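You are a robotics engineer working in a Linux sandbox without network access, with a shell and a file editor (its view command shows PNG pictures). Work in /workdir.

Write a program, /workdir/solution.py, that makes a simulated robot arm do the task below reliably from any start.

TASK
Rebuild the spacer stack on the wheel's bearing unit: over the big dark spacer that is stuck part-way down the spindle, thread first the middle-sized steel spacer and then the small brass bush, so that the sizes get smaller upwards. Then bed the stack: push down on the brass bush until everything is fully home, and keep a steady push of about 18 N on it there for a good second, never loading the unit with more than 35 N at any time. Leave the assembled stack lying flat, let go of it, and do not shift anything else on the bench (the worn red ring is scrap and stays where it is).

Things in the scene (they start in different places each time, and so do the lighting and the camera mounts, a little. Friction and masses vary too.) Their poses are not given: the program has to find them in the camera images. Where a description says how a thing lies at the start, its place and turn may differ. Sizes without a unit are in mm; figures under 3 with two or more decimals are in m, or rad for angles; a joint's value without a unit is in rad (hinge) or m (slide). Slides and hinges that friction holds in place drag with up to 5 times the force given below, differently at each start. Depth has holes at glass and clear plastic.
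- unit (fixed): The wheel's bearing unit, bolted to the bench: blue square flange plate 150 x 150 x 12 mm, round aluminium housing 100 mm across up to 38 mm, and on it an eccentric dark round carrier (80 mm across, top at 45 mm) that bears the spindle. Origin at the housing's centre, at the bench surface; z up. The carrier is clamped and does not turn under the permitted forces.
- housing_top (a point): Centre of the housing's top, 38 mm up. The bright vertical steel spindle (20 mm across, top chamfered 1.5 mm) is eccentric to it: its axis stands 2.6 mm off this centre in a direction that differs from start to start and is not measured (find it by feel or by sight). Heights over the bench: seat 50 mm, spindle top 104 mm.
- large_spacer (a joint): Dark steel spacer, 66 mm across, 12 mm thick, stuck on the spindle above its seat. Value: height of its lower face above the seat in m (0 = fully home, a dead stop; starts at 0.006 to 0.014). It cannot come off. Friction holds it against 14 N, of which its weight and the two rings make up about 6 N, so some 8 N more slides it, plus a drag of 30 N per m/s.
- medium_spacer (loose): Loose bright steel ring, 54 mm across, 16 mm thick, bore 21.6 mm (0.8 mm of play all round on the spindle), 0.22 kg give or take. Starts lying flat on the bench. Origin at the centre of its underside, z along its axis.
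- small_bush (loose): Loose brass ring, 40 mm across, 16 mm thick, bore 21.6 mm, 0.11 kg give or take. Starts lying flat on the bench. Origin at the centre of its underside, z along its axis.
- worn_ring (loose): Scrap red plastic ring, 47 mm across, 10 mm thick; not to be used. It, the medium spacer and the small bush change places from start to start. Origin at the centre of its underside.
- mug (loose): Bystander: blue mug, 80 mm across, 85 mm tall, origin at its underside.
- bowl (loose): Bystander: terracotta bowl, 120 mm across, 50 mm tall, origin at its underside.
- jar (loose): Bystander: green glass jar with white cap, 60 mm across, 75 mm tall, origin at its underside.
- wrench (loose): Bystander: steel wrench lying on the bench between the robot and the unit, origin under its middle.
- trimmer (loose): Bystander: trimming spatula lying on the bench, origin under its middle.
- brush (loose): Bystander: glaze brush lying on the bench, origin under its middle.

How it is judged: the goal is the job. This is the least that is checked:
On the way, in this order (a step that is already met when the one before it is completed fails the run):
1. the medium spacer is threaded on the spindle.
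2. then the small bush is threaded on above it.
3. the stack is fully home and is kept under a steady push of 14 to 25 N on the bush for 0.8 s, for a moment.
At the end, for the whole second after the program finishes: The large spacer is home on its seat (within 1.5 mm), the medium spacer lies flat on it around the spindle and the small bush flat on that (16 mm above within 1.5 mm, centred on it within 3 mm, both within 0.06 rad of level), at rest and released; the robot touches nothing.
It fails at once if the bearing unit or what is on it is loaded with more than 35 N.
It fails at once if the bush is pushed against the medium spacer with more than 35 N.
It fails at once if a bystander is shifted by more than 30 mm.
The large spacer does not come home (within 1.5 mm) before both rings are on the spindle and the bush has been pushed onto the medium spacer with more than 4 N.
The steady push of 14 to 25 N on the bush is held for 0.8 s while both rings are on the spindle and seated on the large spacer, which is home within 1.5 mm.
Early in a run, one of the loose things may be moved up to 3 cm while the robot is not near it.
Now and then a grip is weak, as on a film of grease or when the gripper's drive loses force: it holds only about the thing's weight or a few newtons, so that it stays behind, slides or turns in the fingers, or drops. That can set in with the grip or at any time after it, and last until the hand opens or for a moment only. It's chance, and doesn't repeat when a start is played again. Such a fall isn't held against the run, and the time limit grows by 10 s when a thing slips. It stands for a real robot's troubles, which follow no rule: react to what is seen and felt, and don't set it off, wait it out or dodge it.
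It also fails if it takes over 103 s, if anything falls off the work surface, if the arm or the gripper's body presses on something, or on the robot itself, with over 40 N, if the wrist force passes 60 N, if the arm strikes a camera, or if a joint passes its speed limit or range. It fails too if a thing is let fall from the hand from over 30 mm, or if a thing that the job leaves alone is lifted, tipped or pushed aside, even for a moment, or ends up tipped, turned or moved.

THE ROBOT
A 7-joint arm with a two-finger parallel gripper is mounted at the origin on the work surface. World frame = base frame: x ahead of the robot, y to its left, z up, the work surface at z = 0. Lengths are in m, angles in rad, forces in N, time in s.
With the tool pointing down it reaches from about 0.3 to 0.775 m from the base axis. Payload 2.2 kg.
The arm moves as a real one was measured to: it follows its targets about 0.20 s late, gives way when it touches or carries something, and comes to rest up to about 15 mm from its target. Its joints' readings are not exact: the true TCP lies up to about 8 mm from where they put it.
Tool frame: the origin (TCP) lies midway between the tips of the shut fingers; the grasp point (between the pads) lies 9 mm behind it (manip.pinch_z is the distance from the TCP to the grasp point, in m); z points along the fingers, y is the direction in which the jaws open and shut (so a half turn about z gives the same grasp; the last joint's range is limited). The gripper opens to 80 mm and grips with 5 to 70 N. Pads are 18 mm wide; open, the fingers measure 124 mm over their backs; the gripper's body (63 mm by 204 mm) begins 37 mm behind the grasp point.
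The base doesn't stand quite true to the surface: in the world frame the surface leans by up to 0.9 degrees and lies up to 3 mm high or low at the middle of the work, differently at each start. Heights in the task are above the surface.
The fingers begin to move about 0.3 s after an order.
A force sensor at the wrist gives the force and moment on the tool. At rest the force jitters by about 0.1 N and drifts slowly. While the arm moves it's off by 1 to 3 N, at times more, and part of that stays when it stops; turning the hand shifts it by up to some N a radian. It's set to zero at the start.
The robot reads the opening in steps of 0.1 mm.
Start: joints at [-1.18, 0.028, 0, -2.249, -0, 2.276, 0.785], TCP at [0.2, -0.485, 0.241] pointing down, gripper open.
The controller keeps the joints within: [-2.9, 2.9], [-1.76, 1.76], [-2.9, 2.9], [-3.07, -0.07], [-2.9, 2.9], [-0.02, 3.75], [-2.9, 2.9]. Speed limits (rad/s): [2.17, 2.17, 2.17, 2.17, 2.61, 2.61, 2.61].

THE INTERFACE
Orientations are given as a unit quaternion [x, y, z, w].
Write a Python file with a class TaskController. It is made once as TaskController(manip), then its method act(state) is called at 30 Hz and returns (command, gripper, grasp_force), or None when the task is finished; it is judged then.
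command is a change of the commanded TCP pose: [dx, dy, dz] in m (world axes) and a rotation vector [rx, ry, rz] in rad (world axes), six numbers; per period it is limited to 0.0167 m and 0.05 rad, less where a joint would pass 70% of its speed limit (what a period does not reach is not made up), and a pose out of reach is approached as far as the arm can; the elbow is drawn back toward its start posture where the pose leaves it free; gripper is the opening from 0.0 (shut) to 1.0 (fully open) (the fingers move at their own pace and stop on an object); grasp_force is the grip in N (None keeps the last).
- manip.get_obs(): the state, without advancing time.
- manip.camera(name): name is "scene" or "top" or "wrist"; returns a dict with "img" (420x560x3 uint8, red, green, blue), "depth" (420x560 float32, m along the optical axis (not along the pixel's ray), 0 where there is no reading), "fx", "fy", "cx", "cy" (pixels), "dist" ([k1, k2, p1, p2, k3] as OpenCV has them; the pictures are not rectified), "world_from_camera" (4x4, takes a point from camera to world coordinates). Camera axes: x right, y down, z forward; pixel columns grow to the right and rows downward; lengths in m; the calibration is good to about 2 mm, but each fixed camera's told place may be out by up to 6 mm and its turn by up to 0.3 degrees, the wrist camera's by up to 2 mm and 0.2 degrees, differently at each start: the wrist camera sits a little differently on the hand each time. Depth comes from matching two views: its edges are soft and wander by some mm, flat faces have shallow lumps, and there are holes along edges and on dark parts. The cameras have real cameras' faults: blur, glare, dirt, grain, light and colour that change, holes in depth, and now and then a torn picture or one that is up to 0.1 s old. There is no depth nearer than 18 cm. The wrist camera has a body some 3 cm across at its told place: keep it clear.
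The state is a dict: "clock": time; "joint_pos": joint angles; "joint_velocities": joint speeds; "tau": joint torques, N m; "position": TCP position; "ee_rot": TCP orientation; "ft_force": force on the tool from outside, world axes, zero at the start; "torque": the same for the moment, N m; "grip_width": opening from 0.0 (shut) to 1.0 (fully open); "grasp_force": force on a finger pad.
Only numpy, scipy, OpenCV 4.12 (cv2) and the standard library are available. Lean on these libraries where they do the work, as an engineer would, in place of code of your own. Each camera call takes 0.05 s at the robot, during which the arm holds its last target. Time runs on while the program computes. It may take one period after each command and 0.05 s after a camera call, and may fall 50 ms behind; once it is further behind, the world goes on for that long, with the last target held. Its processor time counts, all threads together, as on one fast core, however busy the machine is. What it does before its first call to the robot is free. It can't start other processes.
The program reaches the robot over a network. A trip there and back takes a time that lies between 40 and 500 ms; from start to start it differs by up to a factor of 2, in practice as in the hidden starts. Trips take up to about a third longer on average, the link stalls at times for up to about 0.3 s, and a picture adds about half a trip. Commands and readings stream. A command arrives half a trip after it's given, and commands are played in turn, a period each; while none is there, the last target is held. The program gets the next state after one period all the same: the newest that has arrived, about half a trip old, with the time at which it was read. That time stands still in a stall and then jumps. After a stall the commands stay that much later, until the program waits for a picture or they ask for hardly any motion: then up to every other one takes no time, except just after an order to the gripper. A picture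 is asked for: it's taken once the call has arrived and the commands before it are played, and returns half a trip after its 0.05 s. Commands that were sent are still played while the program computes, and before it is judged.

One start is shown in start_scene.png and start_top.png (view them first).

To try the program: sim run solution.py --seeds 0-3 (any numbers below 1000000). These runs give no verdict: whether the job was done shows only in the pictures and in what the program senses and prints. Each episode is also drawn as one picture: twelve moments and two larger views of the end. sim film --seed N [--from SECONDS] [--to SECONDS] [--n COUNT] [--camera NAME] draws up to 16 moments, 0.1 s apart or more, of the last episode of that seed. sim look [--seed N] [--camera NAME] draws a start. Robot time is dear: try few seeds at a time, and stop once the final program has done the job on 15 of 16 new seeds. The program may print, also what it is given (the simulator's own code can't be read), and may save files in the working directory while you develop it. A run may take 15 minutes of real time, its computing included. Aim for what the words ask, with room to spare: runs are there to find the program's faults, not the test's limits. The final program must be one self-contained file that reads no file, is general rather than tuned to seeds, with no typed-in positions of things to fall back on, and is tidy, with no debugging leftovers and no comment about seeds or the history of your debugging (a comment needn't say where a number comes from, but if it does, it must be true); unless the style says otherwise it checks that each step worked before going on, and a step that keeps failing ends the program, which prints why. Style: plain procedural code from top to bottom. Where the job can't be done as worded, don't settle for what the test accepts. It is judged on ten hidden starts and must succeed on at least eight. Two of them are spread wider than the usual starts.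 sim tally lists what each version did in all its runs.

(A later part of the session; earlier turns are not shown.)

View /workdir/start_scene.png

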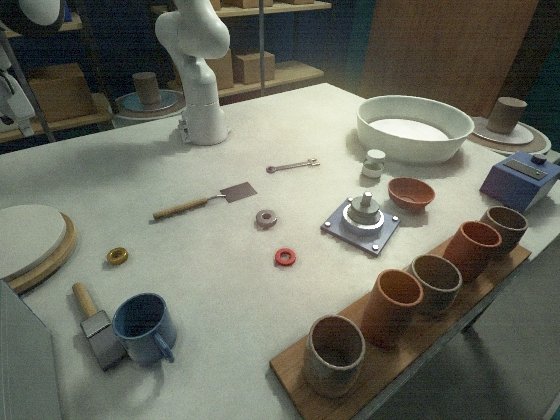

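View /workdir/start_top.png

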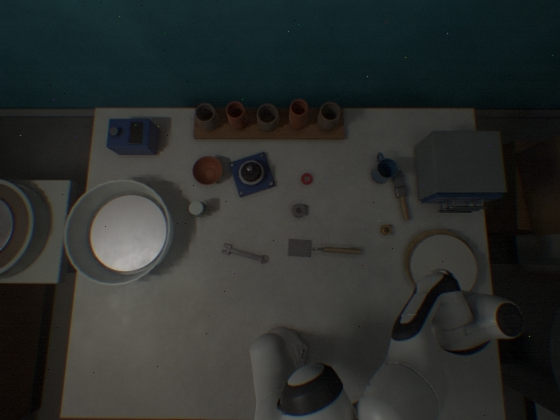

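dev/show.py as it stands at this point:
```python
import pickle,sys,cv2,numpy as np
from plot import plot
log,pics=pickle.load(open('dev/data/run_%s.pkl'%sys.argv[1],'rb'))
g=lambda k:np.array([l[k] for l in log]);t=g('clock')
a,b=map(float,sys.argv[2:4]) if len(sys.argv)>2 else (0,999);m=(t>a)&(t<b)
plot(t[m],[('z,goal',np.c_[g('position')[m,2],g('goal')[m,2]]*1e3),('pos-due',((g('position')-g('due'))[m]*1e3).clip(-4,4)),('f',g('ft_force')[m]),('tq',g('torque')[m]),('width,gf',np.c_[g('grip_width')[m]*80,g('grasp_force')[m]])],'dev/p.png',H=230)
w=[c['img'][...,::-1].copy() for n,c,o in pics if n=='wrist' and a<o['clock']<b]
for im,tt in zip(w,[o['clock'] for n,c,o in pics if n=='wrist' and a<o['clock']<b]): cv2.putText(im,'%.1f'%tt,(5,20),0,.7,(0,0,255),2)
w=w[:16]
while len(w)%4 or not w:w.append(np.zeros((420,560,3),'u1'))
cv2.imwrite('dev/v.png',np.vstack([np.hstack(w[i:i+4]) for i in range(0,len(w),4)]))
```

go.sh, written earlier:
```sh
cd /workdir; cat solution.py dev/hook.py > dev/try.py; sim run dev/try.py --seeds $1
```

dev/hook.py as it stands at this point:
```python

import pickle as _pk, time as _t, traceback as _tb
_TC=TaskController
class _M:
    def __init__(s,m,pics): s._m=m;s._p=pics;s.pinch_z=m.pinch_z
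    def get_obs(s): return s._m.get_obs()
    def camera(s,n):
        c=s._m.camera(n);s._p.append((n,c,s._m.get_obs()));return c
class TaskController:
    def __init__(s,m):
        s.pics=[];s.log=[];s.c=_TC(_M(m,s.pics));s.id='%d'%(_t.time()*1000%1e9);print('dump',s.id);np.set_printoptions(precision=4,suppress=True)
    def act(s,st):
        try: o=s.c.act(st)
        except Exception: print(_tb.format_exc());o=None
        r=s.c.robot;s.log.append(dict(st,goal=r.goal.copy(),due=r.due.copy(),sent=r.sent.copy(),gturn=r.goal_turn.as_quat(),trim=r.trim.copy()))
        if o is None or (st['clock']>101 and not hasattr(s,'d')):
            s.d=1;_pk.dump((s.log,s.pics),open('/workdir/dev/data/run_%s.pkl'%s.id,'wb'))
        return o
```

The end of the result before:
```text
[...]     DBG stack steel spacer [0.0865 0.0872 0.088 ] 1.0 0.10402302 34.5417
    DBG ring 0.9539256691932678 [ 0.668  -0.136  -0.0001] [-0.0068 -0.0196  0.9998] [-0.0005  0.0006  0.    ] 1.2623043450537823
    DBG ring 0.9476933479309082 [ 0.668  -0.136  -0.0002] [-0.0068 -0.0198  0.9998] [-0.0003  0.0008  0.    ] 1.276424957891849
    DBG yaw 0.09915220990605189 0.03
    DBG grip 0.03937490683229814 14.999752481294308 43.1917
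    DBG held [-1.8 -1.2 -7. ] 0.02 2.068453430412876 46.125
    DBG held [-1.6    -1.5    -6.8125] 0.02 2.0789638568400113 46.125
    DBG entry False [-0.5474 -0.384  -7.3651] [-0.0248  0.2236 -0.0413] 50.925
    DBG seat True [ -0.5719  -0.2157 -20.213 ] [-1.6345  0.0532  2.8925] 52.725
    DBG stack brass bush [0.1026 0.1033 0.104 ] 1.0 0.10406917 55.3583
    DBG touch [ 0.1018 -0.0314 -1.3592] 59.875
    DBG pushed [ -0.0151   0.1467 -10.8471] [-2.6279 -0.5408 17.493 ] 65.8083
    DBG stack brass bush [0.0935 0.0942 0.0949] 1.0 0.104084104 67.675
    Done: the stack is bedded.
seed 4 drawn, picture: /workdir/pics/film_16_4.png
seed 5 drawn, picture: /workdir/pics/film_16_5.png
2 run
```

```bash
cd /workdir; sed -i "s/s.id='%d'%(_t.time()\*1000%1e9)/s.id='%d'%(_t.time_ns()%10**9)/" dev/hook.py; sh dev/go.sh 4 | tee dev/o.txt; python3 dev/show.py $(grep dump dev/o.txt | awk '{print $2}'); cp dev/v.png dev/v4.png; python3 dev/show.py 220668950 20 70
```

View /workdir/dev/v4.png

View /workdir/dev/p.png

```text
seed 4: ran (12.47 s, 0.62 s of it while the program computed)
  peaks (forces smoothed over 0.04 s; joint_speed as a share of its limit): {'wrist_N': 1.77, 'joint_speed': 0.32}
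  printed:
    dump 138329858
    Stopped: the spindle's top cannot be made out.
seed 4 drawn, picture: /workdir/pics/film_17_4.png
1 run
```

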